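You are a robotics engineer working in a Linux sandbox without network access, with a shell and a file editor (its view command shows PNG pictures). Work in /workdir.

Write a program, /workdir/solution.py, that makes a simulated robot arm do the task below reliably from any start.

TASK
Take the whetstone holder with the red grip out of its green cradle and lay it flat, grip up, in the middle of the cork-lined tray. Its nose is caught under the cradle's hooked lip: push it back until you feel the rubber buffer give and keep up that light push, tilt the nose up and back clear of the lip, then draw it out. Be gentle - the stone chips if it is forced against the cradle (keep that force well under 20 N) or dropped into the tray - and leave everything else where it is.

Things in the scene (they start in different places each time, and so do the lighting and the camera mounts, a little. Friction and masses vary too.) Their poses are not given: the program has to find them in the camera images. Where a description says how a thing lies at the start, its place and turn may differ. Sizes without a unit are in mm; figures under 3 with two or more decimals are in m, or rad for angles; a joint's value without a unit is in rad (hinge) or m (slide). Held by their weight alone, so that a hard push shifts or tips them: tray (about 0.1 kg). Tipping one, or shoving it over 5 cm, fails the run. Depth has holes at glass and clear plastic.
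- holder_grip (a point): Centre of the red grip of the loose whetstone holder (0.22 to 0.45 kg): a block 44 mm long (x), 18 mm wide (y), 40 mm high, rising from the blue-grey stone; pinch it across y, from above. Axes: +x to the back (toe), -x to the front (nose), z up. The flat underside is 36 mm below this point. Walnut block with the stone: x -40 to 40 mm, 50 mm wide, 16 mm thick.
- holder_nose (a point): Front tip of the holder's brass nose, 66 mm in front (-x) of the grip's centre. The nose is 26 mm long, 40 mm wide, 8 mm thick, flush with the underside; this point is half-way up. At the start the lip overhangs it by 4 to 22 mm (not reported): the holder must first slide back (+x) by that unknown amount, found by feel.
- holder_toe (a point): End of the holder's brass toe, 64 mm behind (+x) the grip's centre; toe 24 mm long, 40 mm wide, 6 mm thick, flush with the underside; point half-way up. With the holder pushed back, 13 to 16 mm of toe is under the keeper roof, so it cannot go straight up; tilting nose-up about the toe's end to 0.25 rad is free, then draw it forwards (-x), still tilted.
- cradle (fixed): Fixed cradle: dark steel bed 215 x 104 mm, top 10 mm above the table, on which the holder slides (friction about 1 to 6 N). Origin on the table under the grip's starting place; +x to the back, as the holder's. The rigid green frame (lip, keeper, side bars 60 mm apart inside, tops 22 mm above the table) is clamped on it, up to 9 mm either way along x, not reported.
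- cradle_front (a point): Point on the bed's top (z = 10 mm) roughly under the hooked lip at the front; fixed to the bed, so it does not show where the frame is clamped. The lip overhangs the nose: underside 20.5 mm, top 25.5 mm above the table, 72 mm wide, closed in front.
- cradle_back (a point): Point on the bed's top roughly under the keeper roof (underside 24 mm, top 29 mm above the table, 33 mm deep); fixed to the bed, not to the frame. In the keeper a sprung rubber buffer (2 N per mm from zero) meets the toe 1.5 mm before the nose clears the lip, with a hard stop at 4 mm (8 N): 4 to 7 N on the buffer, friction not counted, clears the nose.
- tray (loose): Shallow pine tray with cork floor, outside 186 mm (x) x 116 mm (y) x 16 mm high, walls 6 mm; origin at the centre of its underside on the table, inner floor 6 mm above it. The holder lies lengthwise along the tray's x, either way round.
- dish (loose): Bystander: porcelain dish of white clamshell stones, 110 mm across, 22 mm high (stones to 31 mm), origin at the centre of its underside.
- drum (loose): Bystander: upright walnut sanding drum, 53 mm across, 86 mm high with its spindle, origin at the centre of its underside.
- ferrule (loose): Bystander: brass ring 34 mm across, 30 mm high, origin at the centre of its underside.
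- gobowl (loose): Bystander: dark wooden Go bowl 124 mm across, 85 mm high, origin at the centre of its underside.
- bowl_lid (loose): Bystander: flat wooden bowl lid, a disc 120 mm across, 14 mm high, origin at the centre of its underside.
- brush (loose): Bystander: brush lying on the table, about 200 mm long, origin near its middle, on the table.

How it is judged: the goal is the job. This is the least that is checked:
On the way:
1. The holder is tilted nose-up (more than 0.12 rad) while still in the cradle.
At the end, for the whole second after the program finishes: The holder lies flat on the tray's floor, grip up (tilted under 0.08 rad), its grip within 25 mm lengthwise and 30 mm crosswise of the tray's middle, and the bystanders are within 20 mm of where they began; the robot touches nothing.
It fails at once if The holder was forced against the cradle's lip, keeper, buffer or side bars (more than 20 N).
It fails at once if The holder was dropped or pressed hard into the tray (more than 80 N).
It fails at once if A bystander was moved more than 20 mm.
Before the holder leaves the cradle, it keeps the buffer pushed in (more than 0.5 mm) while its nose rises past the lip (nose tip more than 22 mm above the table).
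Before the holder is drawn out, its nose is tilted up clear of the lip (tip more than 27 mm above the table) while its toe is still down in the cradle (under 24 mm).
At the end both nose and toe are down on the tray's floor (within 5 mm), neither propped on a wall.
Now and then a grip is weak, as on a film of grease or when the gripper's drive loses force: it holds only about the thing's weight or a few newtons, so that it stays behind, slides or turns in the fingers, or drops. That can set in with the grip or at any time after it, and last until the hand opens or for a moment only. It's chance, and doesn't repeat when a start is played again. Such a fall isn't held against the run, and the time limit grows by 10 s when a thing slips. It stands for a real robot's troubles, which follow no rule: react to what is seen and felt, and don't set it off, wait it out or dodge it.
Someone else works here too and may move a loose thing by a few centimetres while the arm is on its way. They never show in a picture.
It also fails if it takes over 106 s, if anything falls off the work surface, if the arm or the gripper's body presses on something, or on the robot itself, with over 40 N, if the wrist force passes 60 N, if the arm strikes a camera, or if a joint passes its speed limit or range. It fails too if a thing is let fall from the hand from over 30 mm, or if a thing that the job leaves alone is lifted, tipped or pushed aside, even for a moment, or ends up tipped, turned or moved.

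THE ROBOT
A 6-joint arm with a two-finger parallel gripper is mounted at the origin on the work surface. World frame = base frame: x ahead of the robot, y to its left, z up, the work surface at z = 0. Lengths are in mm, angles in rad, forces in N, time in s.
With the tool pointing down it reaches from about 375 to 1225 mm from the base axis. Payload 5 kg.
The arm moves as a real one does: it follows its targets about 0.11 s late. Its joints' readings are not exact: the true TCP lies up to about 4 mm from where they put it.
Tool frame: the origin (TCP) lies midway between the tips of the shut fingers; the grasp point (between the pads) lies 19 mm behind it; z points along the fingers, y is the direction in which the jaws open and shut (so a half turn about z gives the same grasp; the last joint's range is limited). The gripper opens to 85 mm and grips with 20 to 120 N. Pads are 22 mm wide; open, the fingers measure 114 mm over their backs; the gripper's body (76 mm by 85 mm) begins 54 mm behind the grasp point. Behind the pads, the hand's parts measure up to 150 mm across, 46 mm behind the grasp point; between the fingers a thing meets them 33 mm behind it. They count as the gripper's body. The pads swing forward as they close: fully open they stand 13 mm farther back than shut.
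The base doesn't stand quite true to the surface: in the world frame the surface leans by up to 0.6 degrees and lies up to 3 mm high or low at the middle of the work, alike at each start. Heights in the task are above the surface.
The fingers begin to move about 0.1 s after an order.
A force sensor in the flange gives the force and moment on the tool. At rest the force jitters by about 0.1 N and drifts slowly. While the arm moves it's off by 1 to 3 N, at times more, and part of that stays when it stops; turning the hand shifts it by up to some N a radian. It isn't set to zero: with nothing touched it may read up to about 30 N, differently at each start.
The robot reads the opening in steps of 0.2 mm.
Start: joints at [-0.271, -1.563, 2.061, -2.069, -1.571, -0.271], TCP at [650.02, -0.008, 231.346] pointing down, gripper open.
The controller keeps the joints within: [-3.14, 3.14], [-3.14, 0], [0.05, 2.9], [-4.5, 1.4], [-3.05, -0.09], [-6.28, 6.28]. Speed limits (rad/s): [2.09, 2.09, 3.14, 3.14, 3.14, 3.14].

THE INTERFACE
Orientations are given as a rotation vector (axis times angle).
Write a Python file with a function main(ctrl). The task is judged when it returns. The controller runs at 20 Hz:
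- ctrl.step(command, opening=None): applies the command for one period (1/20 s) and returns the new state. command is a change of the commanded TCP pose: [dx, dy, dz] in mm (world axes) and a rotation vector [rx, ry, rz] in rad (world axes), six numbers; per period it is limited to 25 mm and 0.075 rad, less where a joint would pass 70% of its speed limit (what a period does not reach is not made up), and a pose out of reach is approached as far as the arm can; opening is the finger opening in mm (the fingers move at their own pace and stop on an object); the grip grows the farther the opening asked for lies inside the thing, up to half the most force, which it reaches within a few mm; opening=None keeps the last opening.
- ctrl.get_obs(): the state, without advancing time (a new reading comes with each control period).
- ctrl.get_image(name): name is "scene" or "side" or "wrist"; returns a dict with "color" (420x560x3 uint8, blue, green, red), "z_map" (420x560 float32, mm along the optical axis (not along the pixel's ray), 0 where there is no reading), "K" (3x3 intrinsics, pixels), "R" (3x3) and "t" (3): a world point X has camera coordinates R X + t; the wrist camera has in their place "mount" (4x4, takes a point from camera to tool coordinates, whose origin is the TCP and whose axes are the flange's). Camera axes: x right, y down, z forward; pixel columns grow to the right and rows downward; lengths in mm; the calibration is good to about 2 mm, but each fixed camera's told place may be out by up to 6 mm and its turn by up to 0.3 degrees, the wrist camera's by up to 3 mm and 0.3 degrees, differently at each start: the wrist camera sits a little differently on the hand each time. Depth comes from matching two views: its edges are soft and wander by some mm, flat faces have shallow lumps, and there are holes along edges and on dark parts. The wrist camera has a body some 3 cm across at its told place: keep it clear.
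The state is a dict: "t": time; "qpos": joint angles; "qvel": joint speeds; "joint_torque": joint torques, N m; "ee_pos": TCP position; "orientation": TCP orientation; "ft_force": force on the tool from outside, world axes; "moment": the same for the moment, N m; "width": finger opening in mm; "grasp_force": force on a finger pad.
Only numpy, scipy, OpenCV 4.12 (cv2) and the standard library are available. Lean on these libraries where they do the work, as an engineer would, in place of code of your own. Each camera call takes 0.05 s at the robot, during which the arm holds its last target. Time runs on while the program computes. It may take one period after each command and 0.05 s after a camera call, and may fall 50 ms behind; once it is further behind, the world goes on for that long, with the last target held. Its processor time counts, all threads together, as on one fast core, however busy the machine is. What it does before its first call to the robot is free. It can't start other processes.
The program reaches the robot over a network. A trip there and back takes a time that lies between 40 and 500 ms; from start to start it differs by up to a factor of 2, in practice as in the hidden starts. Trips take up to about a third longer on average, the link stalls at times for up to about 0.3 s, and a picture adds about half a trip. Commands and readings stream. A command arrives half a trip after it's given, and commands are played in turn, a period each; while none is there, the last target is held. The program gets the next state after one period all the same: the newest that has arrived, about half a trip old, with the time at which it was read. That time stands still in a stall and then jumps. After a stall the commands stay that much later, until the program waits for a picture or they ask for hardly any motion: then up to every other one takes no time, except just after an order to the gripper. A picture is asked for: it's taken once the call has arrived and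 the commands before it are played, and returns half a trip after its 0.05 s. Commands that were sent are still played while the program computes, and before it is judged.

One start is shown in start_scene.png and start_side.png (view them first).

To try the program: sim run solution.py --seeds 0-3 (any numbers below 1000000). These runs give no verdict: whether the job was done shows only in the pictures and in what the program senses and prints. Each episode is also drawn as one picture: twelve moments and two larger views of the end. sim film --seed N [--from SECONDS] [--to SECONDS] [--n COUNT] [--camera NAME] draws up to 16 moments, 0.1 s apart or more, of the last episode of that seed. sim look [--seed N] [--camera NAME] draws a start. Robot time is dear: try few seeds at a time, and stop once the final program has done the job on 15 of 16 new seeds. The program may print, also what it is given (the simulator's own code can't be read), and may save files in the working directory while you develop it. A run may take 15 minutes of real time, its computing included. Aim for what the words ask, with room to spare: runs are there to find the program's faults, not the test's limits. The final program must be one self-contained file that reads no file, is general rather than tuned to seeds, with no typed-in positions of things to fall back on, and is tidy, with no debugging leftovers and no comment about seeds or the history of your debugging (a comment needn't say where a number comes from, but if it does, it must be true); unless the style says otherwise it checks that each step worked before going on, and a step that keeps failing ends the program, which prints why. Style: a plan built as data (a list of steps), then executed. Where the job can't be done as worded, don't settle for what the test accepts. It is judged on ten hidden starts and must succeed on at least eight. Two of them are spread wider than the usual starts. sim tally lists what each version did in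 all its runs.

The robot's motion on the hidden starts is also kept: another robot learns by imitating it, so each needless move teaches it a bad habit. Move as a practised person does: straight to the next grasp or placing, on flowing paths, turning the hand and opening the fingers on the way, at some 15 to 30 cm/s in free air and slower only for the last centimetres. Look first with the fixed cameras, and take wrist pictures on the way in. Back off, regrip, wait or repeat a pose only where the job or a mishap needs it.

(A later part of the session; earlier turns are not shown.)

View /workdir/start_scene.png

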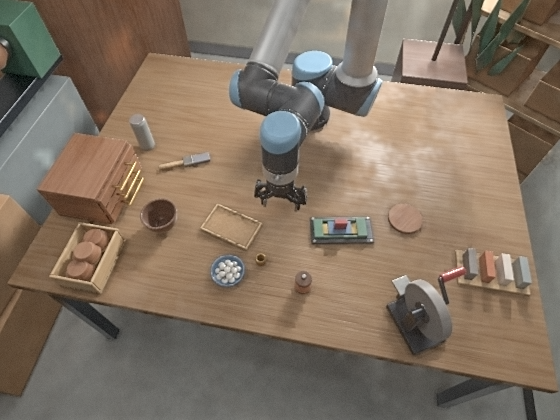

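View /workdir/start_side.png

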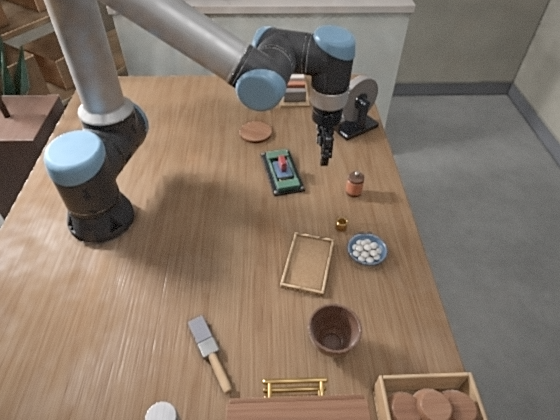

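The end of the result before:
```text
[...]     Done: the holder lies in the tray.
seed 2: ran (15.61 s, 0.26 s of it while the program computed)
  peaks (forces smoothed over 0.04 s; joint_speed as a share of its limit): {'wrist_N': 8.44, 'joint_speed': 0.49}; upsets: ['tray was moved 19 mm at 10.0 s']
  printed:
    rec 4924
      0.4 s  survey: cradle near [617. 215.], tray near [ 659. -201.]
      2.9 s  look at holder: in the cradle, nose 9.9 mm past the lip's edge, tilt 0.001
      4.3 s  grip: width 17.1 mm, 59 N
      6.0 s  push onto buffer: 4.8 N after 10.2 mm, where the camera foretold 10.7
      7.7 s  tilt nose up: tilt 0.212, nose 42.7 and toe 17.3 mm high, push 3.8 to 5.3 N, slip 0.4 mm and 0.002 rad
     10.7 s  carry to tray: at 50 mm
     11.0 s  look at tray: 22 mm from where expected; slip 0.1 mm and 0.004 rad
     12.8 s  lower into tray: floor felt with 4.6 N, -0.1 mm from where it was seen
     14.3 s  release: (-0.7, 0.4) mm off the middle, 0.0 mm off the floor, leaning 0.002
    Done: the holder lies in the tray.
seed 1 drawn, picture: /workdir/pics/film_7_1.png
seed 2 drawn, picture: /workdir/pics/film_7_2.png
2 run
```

```bash
cd /workdir; cat > tr.py <<'E'
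import pickle,sys,numpy as np,solution as S
from scipy.spatial.transform import Rotation as R
log,ims=pickle.load(open(sys.argv[1],'rb'));t0,t1=float(sys.argv[2]),float(sys.argv[3]);st=int(sys.argv[4]) if len(sys.argv)>4 else 1
i0=[i for i,l in enumerate(log) if l[1]==S.SHUT][0];o0=log[i0][2];Rm=R.from_rotvec(o0['orientation']).as_matrix();u=-Rm[:,0];u[2]=0;u/=np.linalg.norm(u);v=np.cross([0,0,1],u);B=np.c_[u,v,[0,0,1]]
m0=np.median([l[2]['moment'] for l in log[i0-5:i0]],0);f0=np.median([l[2]['ft_force'] for l in log[i0-5:i0]],0)
pics={i for _,i,_ in ims}
for i,(c,op,o) in enumerate(log):
    if t0<=o['t']<=t1 and (i%st==0 or i in pics):
        p=(o['ee_pos']-o0['ee_pos'])@B;F=(o['ft_force']-f0)@B;M=(o['moment']-m0)@B;z=R.from_rotvec(o['orientation']).as_matrix()[:,2]
        print('%s%5.2f v %6.1f w %.2f | p %7.2f %6.2f %7.2f tilt %.3f | F %5.1f %5.1f %5.1f | M %5.2f %5.2f %5.2f push %.2f | w %.1f g %.0f'%('*' if i in pics else ' ',o['t'],np.linalg.norm(c[:3])*20,np.linalg.norm(c[3:])*20,*p,-z@u,*F,*M,M[1]/.29-3.3*(z@u),o['width'],o['grasp_force']))
E
python3 tr.py data/r_17627.pkl 3.5 9.5; python3 tr.py data/r_17627.pkl 12.5 14.5
```

View /workdir/pics/film_7_2.png

```text
  3.54 v  186.2 w 0.00 | p    5.38   0.72   54.98 tilt 0.000 | F   0.3   1.1   0.4 | M -0.00 -0.00 -0.00 push -0.01 | w 50.0 g 0
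  3.59 v  164.6 w 0.00 | p    2.86   0.40   50.04 tilt 0.000 | F  -0.2   0.1   0.5 | M -0.02  0.06  0.01 push 0.20 | w 50.0 g 0
  3.63 v  131.6 w 0.00 | p    1.47   0.20   44.57 tilt 0.000 | F  -0.6  -0.0   0.6 | M -0.01  0.06 -0.00 push 0.20 | w 50.0 g 0
  3.68 v   92.7 w 0.00 | p    0.59   0.16   36.97 tilt 0.000 | F   0.1   0.5  -0.2 | M  0.00  0.01  0.00 push 0.04 | w 50.0 g 0
  3.73 v   54.5 w 0.00 | p    0.22   0.06   28.71 tilt 0.000 | F   0.3  -0.3   0.6 | M -0.01  0.00 -0.00 push 0.01 | w 50.0 g 0
  3.79 v   23.4 w 0.00 | p    0.05   0.19   19.05 tilt 0.000 | F   0.1  -0.1  -0.3 | M  0.05  0.00 -0.01 push 0.01 | w 50.0 g 0
  3.83 v    4.7 w 0.00 | p    0.03   0.24   14.39 tilt -0.000 | F  -0.1   0.0   0.0 | M  0.00 -0.02  0.01 push -0.06 | w 50.0 g 0
  3.88 v    0.0 w 0.00 | p    0.01   0.07    6.34 tilt -0.000 | F  -0.1   0.3   0.5 | M -0.01  0.00  0.00 push 0.00 | w 50.0 g 0
  3.93 v    0.0 w 0.00 | p    0.00   0.00    0.00 tilt -0.000 | F   0.5   0.6  -1.2 | M -0.04 -0.01  0.00 push -0.04 | w 50.0 g 0
* 4.33 v    0.0 w 0.00 | p    0.01  -0.02  -12.01 tilt -0.000 | F   0.2   0.3   0.3 | M -0.01 -0.02  0.01 push -0.06 | w 33.1 g 0
  4.38 v    0.0 w 0.00 | p    0.01  -0.03  -12.00 tilt -0.000 | F   0.3   0.1   0.3 | M -0.01 -0.02 -0.01 push -0.06 | w 25.5 g 0
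  4.44 v    0.0 w 0.00 | p    0.01  -0.16  -11.89 tilt 0.000 | F  -0.4  -5.0   2.4 | M -1.20  0.05  0.00 push 0.19 | w 17.1 g 59
  4.47 v    0.4 w 0.01 | p    0.01  -0.26  -11.83 tilt 0.000 | F   0.2  -0.1  -0.2 | M  0.03 -0.05 -0.00 push -0.18 | w 17.1 g 59
  4.53 v    2.4 w 0.04 | p    0.01  -0.25  -11.84 tilt 0.000 | F   0.1  -0.4   2.0 | M -0.10 -0.04 -0.00 push -0.13 | w 17.1 g 59
  4.58 v    5.1 w 0.08 | p    0.01  -0.25  -11.84 tilt 0.000 | F   0.1  -0.5   2.3 | M -0.10 -0.04  0.00 push -0.15 | w 17.1 g 59
  4.63 v    6.5 w 0.10 | p    0.01  -0.25  -11.84 tilt 0.000 | F   0.1  -0.6   2.1 | M -0.11 -0.04 -0.01 push -0.14 | w 17.1 g 59
  4.68 v    5.6 w 0.08 | p    0.01  -0.25  -11.84 tilt 0.000 | F   0.2  -0.6   2.0 | M -0.12 -0.05 -0.01 push -0.17 | w 17.1 g 59
  4.72 v    3.2 w 0.05 | p    0.01  -0.25  -11.84 tilt 0.000 | F   0.1  -0.7   1.4 | M -0.19 -0.07 -0.02 push -0.23 | w 17.1 g 59
  4.79 v    0.8 w 0.01 | p    0.02  -0.15  -11.81 tilt -0.000 | F   0.2  -0.3  -0.7 | M -0.11 -0.05 -0.01 push -0.18 | w 17.1 g 59
  4.84 v    0.0 w 0.00 | p    0.02   0.03  -11.80 tilt -0.000 | F   0.0  -0.2  -2.2 | M -0.02 -0.03 -0.00 push -0.10 | w 17.1 g 59
  4.88 v    6.0 w 0.00 | p    0.02   0.15  -11.75 tilt -0.000 | F  -0.2   0.1  -2.7 | M -0.00 -0.01 -0.00 push -0.05 | w 17.1 g 59
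  4.94 v   12.0 w 0.00 | p    0.02   0.23  -11.54 tilt -0.000 | F  -0.2  -0.1  -2.6 | M  0.00 -0.02 -0.00 push -0.06 | w 17.1 g 59
  4.98 v   18.0 w 0.00 | p    0.02   0.24  -11.35 tilt -0.000 | F  -0.7   0.6  -2.5 | M  0.00 -0.01 -0.01 push -0.04 | w 17.1 g 59
  5.04 v   24.0 w 0.00 | p    0.02   0.24  -11.14 tilt -0.000 | F   0.1   0.2  -2.4 | M -0.01 -0.02 -0.01 push -0.06 | w 17.1 g 59
  5.09 v   30.0 w 0.00 | p    0.03   0.24  -11.04 tilt -0.000 | F  -0.1   0.3  -2.5 | M  0.00 -0.01 -0.01 push -0.02 | w 17.1 g 59
  5.13 v   30.0 w 0.00 | p    0.12   0.26  -11.01 tilt -0.000 | F   0.0  -0.3  -2.5 | M -0.01 -0.00 -0.00 push -0.01 | w 17.1 g 59
  5.17 v   30.0 w 0.00 | p    0.28   0.26  -10.99 tilt -0.000 | F  -0.1   0.1  -2.5 | M -0.01  0.02 -0.01 push 0.06 | w 17.1 g 59
  5.22 v   30.0 w 0.00 | p    0.67   0.26  -10.98 tilt -0.000 | F   0.2  -0.2  -2.5 | M -0.01  0.02  0.00 push 0.06 | w 17.1 g 59
  5.28 v   22.9 w 0.00 | p    1.35   0.28  -10.99 tilt -0.000 | F  -0.2  -0.3  -2.7 | M -0.01  0.02 -0.01 push 0.07 | w 17.1 g 59
  5.32 v   16.0 w 0.00 | p    2.14   0.29  -10.98 tilt -0.000 | F  -0.1   0.2  -2.3 | M -0.01  0.02 -0.00 push 0.08 | w 17.1 g 59
  5.39 v   11.2 w 0.00 | p    4.02   0.32  -10.98 tilt -0.000 | F  -0.4   0.4  -3.1 | M -0.01 -0.00 -0.00 push -0.01 | w 17.1 g 59
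  5.44 v    7.9 w 0.00 | p    5.45   0.35  -10.98 tilt -0.000 | F  -0.6   0.2  -2.7 | M  0.00 -0.00 -0.01 push -0.01 | w 17.1 g 59
  5.49 v    5.5 w 0.00 | p    6.92   0.37  -10.98 tilt -0.000 | F  -0.3   0.0  -3.1 | M -0.00 -0.03 -0.01 push -0.11 | w 17.1 g 59
  5.54 v    3.9 w 0.00 | p    8.33   0.40  -10.97 tilt -0.000 | F  -0.2  -0.6  -2.7 | M -0.01 -0.05 -0.01 push -0.18 | w 17.1 g 59
  5.55 v    2.7 w 0.00 | p    8.55   0.41  -10.97 tilt -0.000 | F  -0.2  -0.3  -2.8 | M -0.01 -0.06  0.00 push -0.21 | w 17.1 g 59
  5.59 v    1.9 w 0.00 | p    9.53   0.42  -10.97 tilt -0.000 | F   0.2   0.2  -3.0 | M -0.01 -0.05 -0.01 push -0.16 | w 17.1 g 59
  5.67 v    1.3 w 0.00 | p   10.95   0.45  -10.97 tilt -0.000 | F   0.2   0.2  -2.9 | M -0.01 -0.05 -0.02 push -0.17 | w 17.1 g 59
  5.72 v    7.3 w 0.00 | p   11.51   0.47  -10.97 tilt -0.000 | F  -0.1   0.4  -2.9 | M -0.00 -0.04 -0.01 push -0.13 | w 17.1 g 59
  5.79 v    9.5 w 0.00 | p   12.01   0.48  -10.97 tilt -0.000 | F  -0.4   0.4  -2.9 | M -0.01 -0.03 -0.01 push -0.12 | w 17.1 g 59
  5.83 v    9.7 w 0.00 | p   12.19   0.48  -10.97 tilt -0.000 | F  -0.7   0.3  -2.8 | M  0.00 -0.03 -0.01 push -0.10 | w 17.1 g 59
  5.88 v    7.8 w 0.00 | p   12.41   0.48  -10.97 tilt -0.000 | F  -0.4   0.5  -2.9 | M -0.00  0.01 -0.01 push 0.03 | w 17.1 g 59
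  5.93 v    6.3 w 0.00 | p   12.53   0.48  -10.97 tilt -0.000 | F  -0.6   0.5  -2.8 | M  0.01  0.05 -0.01 push 0.18 | w 17.1 g 59
  5.99 v    4.8 w 0.00 | p   12.69   0.48  -10.97 tilt 0.000 | F  -0.9   1.2  -2.6 | M  0.03  0.17 -0.02 push 0.59 | w 17.1 g 59
  6.02 v    3.1 w 0.00 | p   12.81   0.48  -10.97 tilt 0.000 | F  -1.0   0.7  -2.7 | M  0.04  0.23 -0.02 push 0.79 | w 17.1 g 59
  6.08 v    2.3 w 0.00 | p   13.25   0.48  -10.96 tilt 0.000 | F  -2.2   0.4  -2.0 | M  0.09  0.47 -0.02 push 1.61 | w 17.1 g 59
  6.13 v    1.8 w 0.00 | p   13.65   0.49  -10.96 tilt 0.000 | F  -2.4   0.6  -2.2 | M  0.12  0.66 -0.02 push 2.27 | w 17.1 g 59
  6.17 v    1.7 w 0.00 | p   13.95   0.49  -10.96 tilt 0.000 | F  -3.1   1.3  -2.0 | M  0.16  0.81 -0.02 push 2.79 | w 17.1 g 59
  6.22 v    1.4 w 0.00 | p   14.28   0.50  -10.95 tilt 0.000 | F  -3.3   1.2  -1.6 | M  0.20  0.97 -0.02 push 3.36 | w 17.1 g 59
  6.28 v    1.3 w 0.00 | p   14.58   0.50  -10.94 tilt 0.000 | F  -3.9   1.6  -1.8 | M  0.23  1.13 -0.03 push 3.88 | w 17.1 g 59
  6.33 v    1.1 w 0.00 | p   14.76   0.50  -10.94 tilt 0.000 | F  -3.9   1.8  -1.6 | M  0.26  1.22 -0.02 push 4.20 | w 17.1 g 59
  6.38 v    0.9 w 0.00 | p   14.89   0.49  -10.94 tilt 0.001 | F  -4.5   1.9  -1.5 | M  0.28  1.29 -0.02 push 4.44 | w 17.1 g 59
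  6.44 v    0.8 w 0.00 | p   15.01   0.50  -10.94 tilt 0.001 | F  -4.6   1.6  -1.3 | M  0.29  1.34 -0.02 push 4.64 | w 17.1 g 59
  6.48 v    0.6 w 0.00 | p   15.08   0.50  -10.94 tilt 0.001 | F  -4.9   1.5  -1.4 | M  0.30  1.38 -0.02 push 4.75 | w 17.1 g 59
  6.53 v    0.4 w 0.00 | p   15.16   0.50  -10.94 tilt 0.001 | F  -5.0   1.6  -1.3 | M  0.30  1.42 -0.02 push 4.89 | w 17.1 g 59
  6.59 v    0.9 w 0.01 | p   15.23   0.50  -10.93 tilt 0.001 | F  -5.2   1.4  -1.2 | M  0.32  1.45 -0.01 push 5.01 | w 17.1 g 59
  6.64 v    2.2 w 0.03 | p   15.28   0.50  -10.93 tilt 0.001 | F  -5.3   1.5  -1.0 | M  0.31  1.49 -0.01 push 5.13 | w 17.1 g 59
  6.69 v    4.0 w 0.06 | p   15.32   0.50  -10.93 tilt 0.001 | F  -5.2   1.4  -0.8 | M  0.32  1.50 -0.02 push 5.19 | w 17.1 g 59
  6.72 v    6.2 w 0.09 | p   15.35   0.50  -10.93 tilt 0.001 | F  -5.5   1.5  -0.8 | M  0.32  1.52 -0.02 push 5.25 | w 17.1 g 59
  6.78 v    8.6 w 0.13 | p   15.38   0.50  -10.93 tilt 0.001 | F  -5.5   1.4  -0.9 | M  0.33  1.54 -0.01 push 5.31 | w 17.1 g 59
  6.83 v   11.0 w 0.16 | p   15.40   0.50  -10.92 tilt 0.001 | F  -5.4   1.5  -0.8 | M  0.33  1.56 -0.01 push 5.37 | w 17.1 g 59
  6.89 v   13.2 w 0.19 | p   15.43   0.50  -10.88 tilt 0.001 | F  -5.7   1.5  -1.0 | M  0.32  1.55 -0.01 push 5.36 | w 17.1 g 59
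  6.94 v   15.1 w 0.22 | p   15.46   0.50  -10.79 tilt 0.003 | F  -5.4   1.0  -0.8 | M  0.32  1.55 -0.01 push 5.35 | w 17.1 g 59
  6.99 v   16.4 w 0.24 | p   15.51   0.51  -10.63 tilt 0.005 | F  -5.7   0.9  -0.8 | M  0.33  1.55 -0.00 push 5.35 | w 17.1 g 59
  7.04 v   17.1 w 0.25 | p   15.58   0.53  -10.37 tilt 0.010 | F  -5.8   0.8  -1.2 | M  0.32  1.52 -0.01 push 5.28 | w 17.1 g 59
  7.09 v   17.2 w 0.25 | p   15.68   0.54  -10.01 tilt 0.015 | F  -5.8   1.4  -1.2 | M  0.35  1.50 -0.01 push 5.21 | w 17.1 g 59
  7.14 v   17.2 w 0.25 | p   15.82   0.55   -9.53 tilt 0.022 | F  -5.4   1.5  -1.0 | M  0.32  1.45 -0.02 push 5.09 | w 17.1 g 59
  7.18 v   17.2 w 0.25 | p   15.97   0.56   -9.05 tilt 0.030 | F  -5.2   1.8  -1.9 | M  0.29  1.41 -0.02 push 4.96 | w 17.1 g 59
  7.22 v   17.3 w 0.25 | p   16.14   0.57   -8.52 tilt 0.038 | F  -5.9   1.3  -2.0 | M  0.28  1.38 -0.03 push 4.88 | w 17.1 g 59
  7.28 v   17.3 w 0.25 | p   16.38   0.58   -7.80 tilt 0.049 | F  -5.8   0.9  -2.0 | M  0.22  1.34 -0.03 push 4.77 | w 17.1 g 59
  7.33 v   17.3 w 0.25 | p   16.69   0.60   -6.90 tilt 0.063 | F  -5.0   1.2  -1.7 | M  0.18  1.29 -0.04 push 4.65 | w 17.1 g 59
  7.39 v   17.0 w 0.25 | p   17.03   0.61   -5.98 tilt 0.077 | F  -5.4   1.0  -2.4 | M  0.12  1.22 -0.04 push 4.45 | w 17.1 g 59
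  7.44 v   16.2 w 0.23 | p   17.33   0.63   -5.18 tilt 0.089 | F  -4.2   1.0  -2.5 | M  0.09  1.16 -0.05 push 4.29 | w 17.1 g 59
  7.49 v   14.7 w 0.21 | p   17.65   0.65   -4.38 tilt 0.102 | F  -4.4   0.5  -2.3 | M  0.06  1.12 -0.06 push 4.18 | w 17.1 g 59
  7.54 v   12.7 w 0.18 | p   17.97   0.66   -3.59 tilt 0.114 | F  -4.3   0.7  -2.9 | M  0.02  1.06 -0.06 push 4.02 | w 17.1 g 59
  7.55 v   10.5 w 0.15 | p   18.03   0.67   -3.46 tilt 0.116 | F  -4.8   0.6  -3.0 | M  0.00  1.06 -0.05 push 4.04 | w 17.1 g 59
  7.59 v    8.1 w 0.11 | p   18.30   0.68   -2.79 tilt 0.126 | F  -4.4   0.1  -3.4 | M -0.02  1.01 -0.05 push 3.91 | w 17.1 g 59
  7.68 v    5.7 w 0.08 | p   18.94   0.71   -1.37 tilt 0.149 | F  -5.0  -0.2  -3.2 | M -0.08  0.91 -0.05 push 3.63 | w 17.1 g 59
  7.73 v    3.7 w 0.05 | p   19.29   0.73   -0.63 tilt 0.160 | F  -4.2  -0.2  -3.0 | M -0.12  0.87 -0.05 push 3.54 | w 17.1 g 59
  7.79 v    2.1 w 0.02 | p   19.69   0.74    0.16 tilt 0.173 | F  -4.3  -0.0  -3.5 | M -0.14  0.80 -0.04 push 3.34 | w 17.1 g 59
  7.84 v    1.2 w 0.01 | p   20.00   0.76    0.75 tilt 0.182 | F  -3.2  -0.2  -4.1 | M -0.16  0.76 -0.05 push 3.22 | w 17.1 g 59
  7.88 v    0.9 w 0.00 | p   20.23   0.77    1.16 tilt 0.189 | F  -4.0  -0.6  -4.6 | M -0.19  0.74 -0.05 push 3.19 | w 17.1 g 59
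* 8.32 v    0.5 w 0.00 | p   21.00   0.78    2.33 tilt 0.207 | F  -4.1  -0.8  -4.2 | M -0.28  0.76 -0.04 push 3.30 | w 17.1 g 59
  8.35 v    3.3 w 0.00 | p   21.00   0.78    2.33 tilt 0.207 | F  -4.2  -0.9  -4.1 | M -0.29  0.76 -0.05 push 3.29 | w 17.1 g 59
  8.40 v    8.7 w 0.00 | p   20.99   0.78    2.33 tilt 0.207 | F  -4.1  -1.1  -4.0 | M -0.29  0.76 -0.04 push 3.30 | w 17.1 g 59
  8.45 v   15.9 w 0.00 | p   20.99   0.78    2.33 tilt 0.207 | F  -4.0  -1.0  -4.2 | M -0.30  0.76 -0.04 push 3.31 | w 17.1 g 59
  8.53 v   24.2 w 0.00 | p   20.99   0.78    2.33 tilt 0.207 | F  -4.1  -0.9  -4.0 | M -0.29  0.75 -0.04 push 3.27 | w 17.1 g 59
  8.58 v   32.6 w 0.00 | p   20.92   0.77    2.34 tilt 0.207 | F  -3.9  -0.9  -4.3 | M -0.29  0.72 -0.04 push 3.18 | w 17.1 g 59
  8.63 v   40.2 w 0.00 | p   20.78   0.77    2.36 tilt 0.207 | F  -3.5  -0.8  -4.2 | M -0.32  0.64 -0.04 push 2.90 | w 17.1 g 59
  8.68 v   46.0 w 0.00 | p   20.47   0.78    2.40 tilt 0.207 | F  -3.0  -0.8  -4.6 | M -0.30  0.45 -0.04 push 2.24 | w 17.1 g 59
  8.72 v   49.4 w 0.00 | p   20.12   0.78    2.46 tilt 0.207 | F  -2.1  -0.3  -4.4 | M -0.19  0.22 -0.04 push 1.45 | w 17.1 g 59
  8.77 v   50.0 w 0.00 | p   19.41   0.78    2.58 tilt 0.207 | F  -1.4  -0.5  -3.6 | M -0.09 -0.03 -0.04 push 0.59 | w 17.1 g 59
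  8.82 v   47.7 w 0.00 | p   18.69   0.76    2.71 tilt 0.207 | F   0.1   0.3  -2.9 | M -0.01 -0.47 -0.03 push -0.93 | w 17.1 g 59
  8.88 v   42.8 w 0.00 | p   17.32   0.71    2.97 tilt 0.207 | F   1.2   0.5  -2.3 | M -0.01 -0.75 -0.01 push -1.89 | w 17.1 g 59
  8.93 v   35.9 w 0.00 | p   15.61   0.66    3.26 tilt 0.207 | F   1.4   0.6  -3.0 | M -0.01 -0.73 -0.01 push -1.84 | w 17.1 g 59
  8.97 v   28.3 w 0.00 | p   13.54   0.62    3.59 tilt 0.207 | F   1.4   0.6  -3.1 | M -0.01 -0.72 -0.02 push -1.81 | w 17.1 g 59
  9.03 v   26.5 w 0.00 | p   11.26   0.58    3.96 tilt 0.207 | F   0.3   0.3  -3.2 | M -0.02 -0.71 -0.02 push -1.77 | w 17.1 g 59
  9.08 v   40.2 w 0.00 | p    8.50   0.54    4.40 tilt 0.207 | F   0.2  -0.2  -2.7 | M -0.01 -0.68 -0.01 push -1.65 | w 17.1 g 59
  9.12 v   63.0 w 0.00 | p    6.95   0.51    4.65 tilt 0.207 | F   0.6   0.6  -2.2 | M -0.00 -0.67 -0.01 push -1.64 | w 17.1 g 59
  9.18 v   85.5 w 0.00 | p    4.11   0.46    5.10 tilt 0.207 | F   0.9  -0.3  -2.4 | M -0.02 -0.65 -0.01 push -1.54 | w 17.1 g 59
  9.22 v  101.8 w 0.00 | p    2.59   0.44    5.37 tilt 0.207 | F   1.0  -0.5  -2.4 | M -0.02 -0.65 -0.01 push -1.56 | w 17.1 g 59
  9.27 v  107.7 w 0.00 | p    1.31   0.44    5.73 tilt 0.207 | F   1.3   0.1  -3.3 | M -0.01 -0.67 -0.01 push -1.61 | w 17.1 g 59
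  9.33 v  101.7 w 0.00 | p   -0.19   0.49    6.92 tilt 0.207 | F   1.0   0.2  -3.1 | M -0.02 -0.67 -0.01 push -1.64 | w 17.1 g 59
  9.38 v   85.2 w 0.00 | p   -0.88   0.53    8.76 tilt 0.207 | F   0.7   0.9  -3.8 | M -0.02 -0.69 -0.01 push -1.68 | w 17.1 g 59
  9.43 v   61.8 w 0.00 | p   -1.23   0.56   11.08 tilt 0.207 | F   0.7   0.4  -3.9 | M -0.01 -0.69 -0.01 push -1.71 | w 17.1 g 59
  9.47 v   36.7 w 0.00 | p   -1.44   0.55   14.82 tilt 0.207 | F   0.5   0.3  -3.7 | M -0.02 -0.70 -0.00 push -1.74 | w 17.1 g 59
 12.50 v   77.7 w 0.00 | p -410.23 117.81   19.16 tilt 0.003 | F   2.1   1.1  -1.5 | M -0.06  0.05  0.06 push 0.17 | w 17.1 g 59
 12.58 v   72.5 w 0.00 | p -410.72 117.65   15.78 tilt 0.003 | F   2.4   0.5  -2.1 | M -0.04  0.00  0.05 push 0.02 | w 17.1 g 59
 12.63 v   63.8 w 0.00 | p -410.79 117.61   12.97 tilt 0.004 | F   2.1   1.1  -1.3 | M -0.04 -0.01  0.06 push -0.01 | w 17.1 g 59
 12.68 v   52.6 w 0.00 | p -410.81 117.59    9.68 tilt 0.004 | F   1.7   1.2  -1.7 | M -0.04 -0.01  0.06 push -0.01 | w 17.1 g 59
 12.73 v   40.0 w 0.00 | p -410.79 117.57    6.04 tilt 0.004 | F   1.4   1.2  -1.5 | M -0.05 -0.00  0.06 push 0.00 | w 17.1 g 59
 12.78 v   27.5 w 0.00 | p -410.78 117.56    2.86 tilt 0.003 | F   1.5   1.2  -2.2 | M -0.04 -0.02  0.06 push -0.05 | w 17.1 g 59
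 12.82 v   16.1 w 0.00 | p -410.75 117.55   -0.95 tilt 0.003 | F   1.6   0.6  -2.3 | M -0.05 -0.00  0.08 push 0.01 | w 17.1 g 59
 12.84 v    7.3 w 0.00 | p -410.75 117.55   -2.19 tilt 0.003 | F   1.9   0.3  -2.4 | M -0.04 -0.01  0.06 push -0.01 | w 17.1 g 59
 12.88 v    1.8 w 0.00 | p -410.72 117.56   -5.16 tilt 0.003 | F   1.5   0.5  -2.9 | M -0.05 -0.01  0.06 push -0.02 | w 17.1 g 59
 12.97 v    0.0 w 0.00 | p -410.69 117.58  -10.25 tilt 0.003 | F   1.9   0.7  -2.5 | M -0.04 -0.02  0.06 push -0.05 | w 17.1 g 59
 13.03 v    0.0 w 0.00 | p -410.67 117.59  -13.22 tilt 0.003 | F   1.6   1.0  -2.3 | M -0.04 -0.01  0.07 push -0.02 | w 17.1 g 59
 13.08 v    0.0 w 0.00 | p -410.67 117.57  -14.71 tilt 0.003 | F   2.3   0.8  -3.1 | M -0.05 -0.01  0.07 push -0.02 | w 17.1 g 59
 13.13 v    0.0 w 0.00 | p -410.67 117.57  -15.72 tilt 0.003 | F   1.7   0.8  -2.4 | M -0.05 -0.00  0.06 push -0.01 | w 17.1 g 59
 13.18 v    0.0 w 0.00 | p -410.67 117.56  -16.28 tilt 0.003 | F   1.8   1.1  -2.7 | M -0.04 -0.01  0.06 push -0.03 | w 17.1 g 59
 13.23 v    4.0 w 0.00 | p -410.69 117.54  -16.52 tilt 0.003 | F   1.7   1.1  -2.5 | M -0.04 -0.01  0.06 push -0.02 | w 17.1 g 59
 13.26 v    4.0 w 0.00 | p -410.70 117.53  -16.58 tilt 0.003 | F   1.9   1.0  -2.6 | M -0.04 -0.01  0.06 push -0.01 | w 17.1 g 59
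 13.33 v    4.0 w 0.00 | p -410.72 117.51  -16.64 tilt 0.003 | F   1.9   1.0  -2.4 | M -0.04 -0.01  0.06 push -0.02 | w 17.1 g 59
 13.38 v    4.0 w 0.00 | p -410.73 117.51  -16.64 tilt 0.003 | F   2.0   0.9  -2.3 | M -0.05 -0.00  0.06 push 0.00 | w 17.1 g 59
 13.43 v    1.6 w 0.00 | p -410.74 117.50  -16.64 tilt 0.003 | F   1.7   0.8  -2.5 | M -0.04 -0.00  0.06 push -0.00 | w 17.1 g 59
 13.46 v    0.0 w 0.00 | p -410.74 117.50  -16.66 tilt 0.003 | F   1.8   0.8  -2.2 | M -0.04 -0.01  0.06 push -0.02 | w 17.1 g 59
 13.53 v    0.4 w 0.00 | p -410.75 117.49  -16.82 tilt 0.003 | F   1.9   0.9  -2.2 | M -0.05 -0.01  0.06 push -0.03 | w 17.1 g 59
 13.58 v    3.3 w 0.00 | p -410.75 117.49  -17.00 tilt 0.003 | F   1.7   1.2  -2.4 | M -0.05 -0.01  0.06 push -0.02 | w 17.1 g 59
 13.62 v    3.5 w 0.00 | p -410.75 117.49  -17.16 tilt 0.003 | F   1.8   0.6  -2.5 | M -0.04 -0.01  0.06 push -0.03 | w 17.1 g 59
 13.68 v    3.2 w 0.00 | p -410.77 117.47  -17.30 tilt 0.003 | F   2.8   2.2   3.2 | M  0.27 -0.44  0.08 push -1.50 | w 17.1 g 60
 13.73 v    0.0 w 0.00 | p -410.88 117.38  -17.32 tilt 0.004 | F   3.0   1.7   3.4 | M  0.20 -0.45  0.07 push -1.53 | w 17.1 g 60
 13.75 v    0.0 w 0.00 | p -410.89 117.37  -17.32 tilt 0.004 | F   3.0   1.7   3.7 | M  0.22 -0.46  0.06 push -1.58 | w 17.1 g 60
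 13.80 v    0.0 w 0.00 | p -410.93 117.34  -17.33 tilt 0.004 | F   3.3   1.8   4.9 | M  0.29 -0.57  0.06 push -1.95 | w 17.1 g 60
 13.88 v    0.0 w 0.00 | p -411.06 117.24  -17.37 tilt 0.004 | F   4.6   3.0  11.3 | M  0.60 -0.97  0.06 push -3.31 | w 17.1 g 61
 13.93 v    0.0 w 0.00 | p -411.18 117.14  -17.39 tilt 0.004 | F   5.7   3.7  15.1 | M  0.78 -1.22  0.06 push -4.18 | w 17.1 g 62
 13.98 v    2.6 w 0.00 | p -411.28 117.07  -17.40 tilt 0.005 | F   5.9   3.8  16.7 | M  0.84 -1.32  0.06 push -4.53 | w 17.1 g 62
 14.01 v   17.9 w 0.00 | p -411.27 117.07  -17.44 tilt 0.004 | F   1.8   1.1  -0.1 | M  0.01 -0.00  0.06 push 0.01 | w 18.6 g 0
 14.03 v   46.0 w 0.00 | p -411.14 117.18  -17.60 tilt 0.004 | F   2.2   0.9   0.4 | M -0.05 -0.02  0.06 push -0.06 | w 22.0 g 0
 14.13 v   82.6 w 0.00 | p -410.95 117.33  -17.83 tilt 0.004 | F   2.2   1.1   0.6 | M -0.03 -0.01  0.06 push -0.04 | w 36.6 g 0
 14.18 v  122.0 w 0.00 | p -410.94 117.34  -17.85 tilt 0.004 | F   2.1   0.9   0.7 | M -0.04 -0.01  0.06 push -0.02 | w 42.8 g 0
 14.23 v  158.2 w 0.00 | p -410.94 117.34  -17.82 tilt 0.004 | F   2.1   0.8   0.7 | M -0.05 -0.01  0.06 push -0.02 | w 49.7 g 0
 14.27 v  185.5 w 0.00 | p -410.91 117.37  -17.72 tilt 0.004 | F   1.9   0.9   0.4 | M -0.04 -0.01  0.06 push -0.04 | w 50.0 g 0
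 14.32 v  199.7 w 0.00 | p -410.88 117.41  -17.12 tilt 0.004 | F   2.0   1.3  -0.1 | M -0.04 -0.01  0.05 push -0.03 | w 50.0 g 0
 14.38 v  198.6 w 0.00 | p -410.81 117.48  -14.73 tilt 0.003 | F   1.7   1.4  -0.5 | M -0.05 -0.02  0.05 push -0.04 | w 50.0 g 0
 14.43 v  182.3 w 0.00 | p -410.75 117.54  -11.20 tilt 0.003 | F   2.2   0.9  -1.6 | M -0.06 -0.03  0.06 push -0.08 | w 50.0 g 0
 14.47 v  153.5 w 0.00 | p -410.72 117.58   -6.89 tilt 0.003 | F   2.8   1.3  -1.2 | M -0.04 -0.01  0.06 push -0.02 | w 50.0 g 0
```

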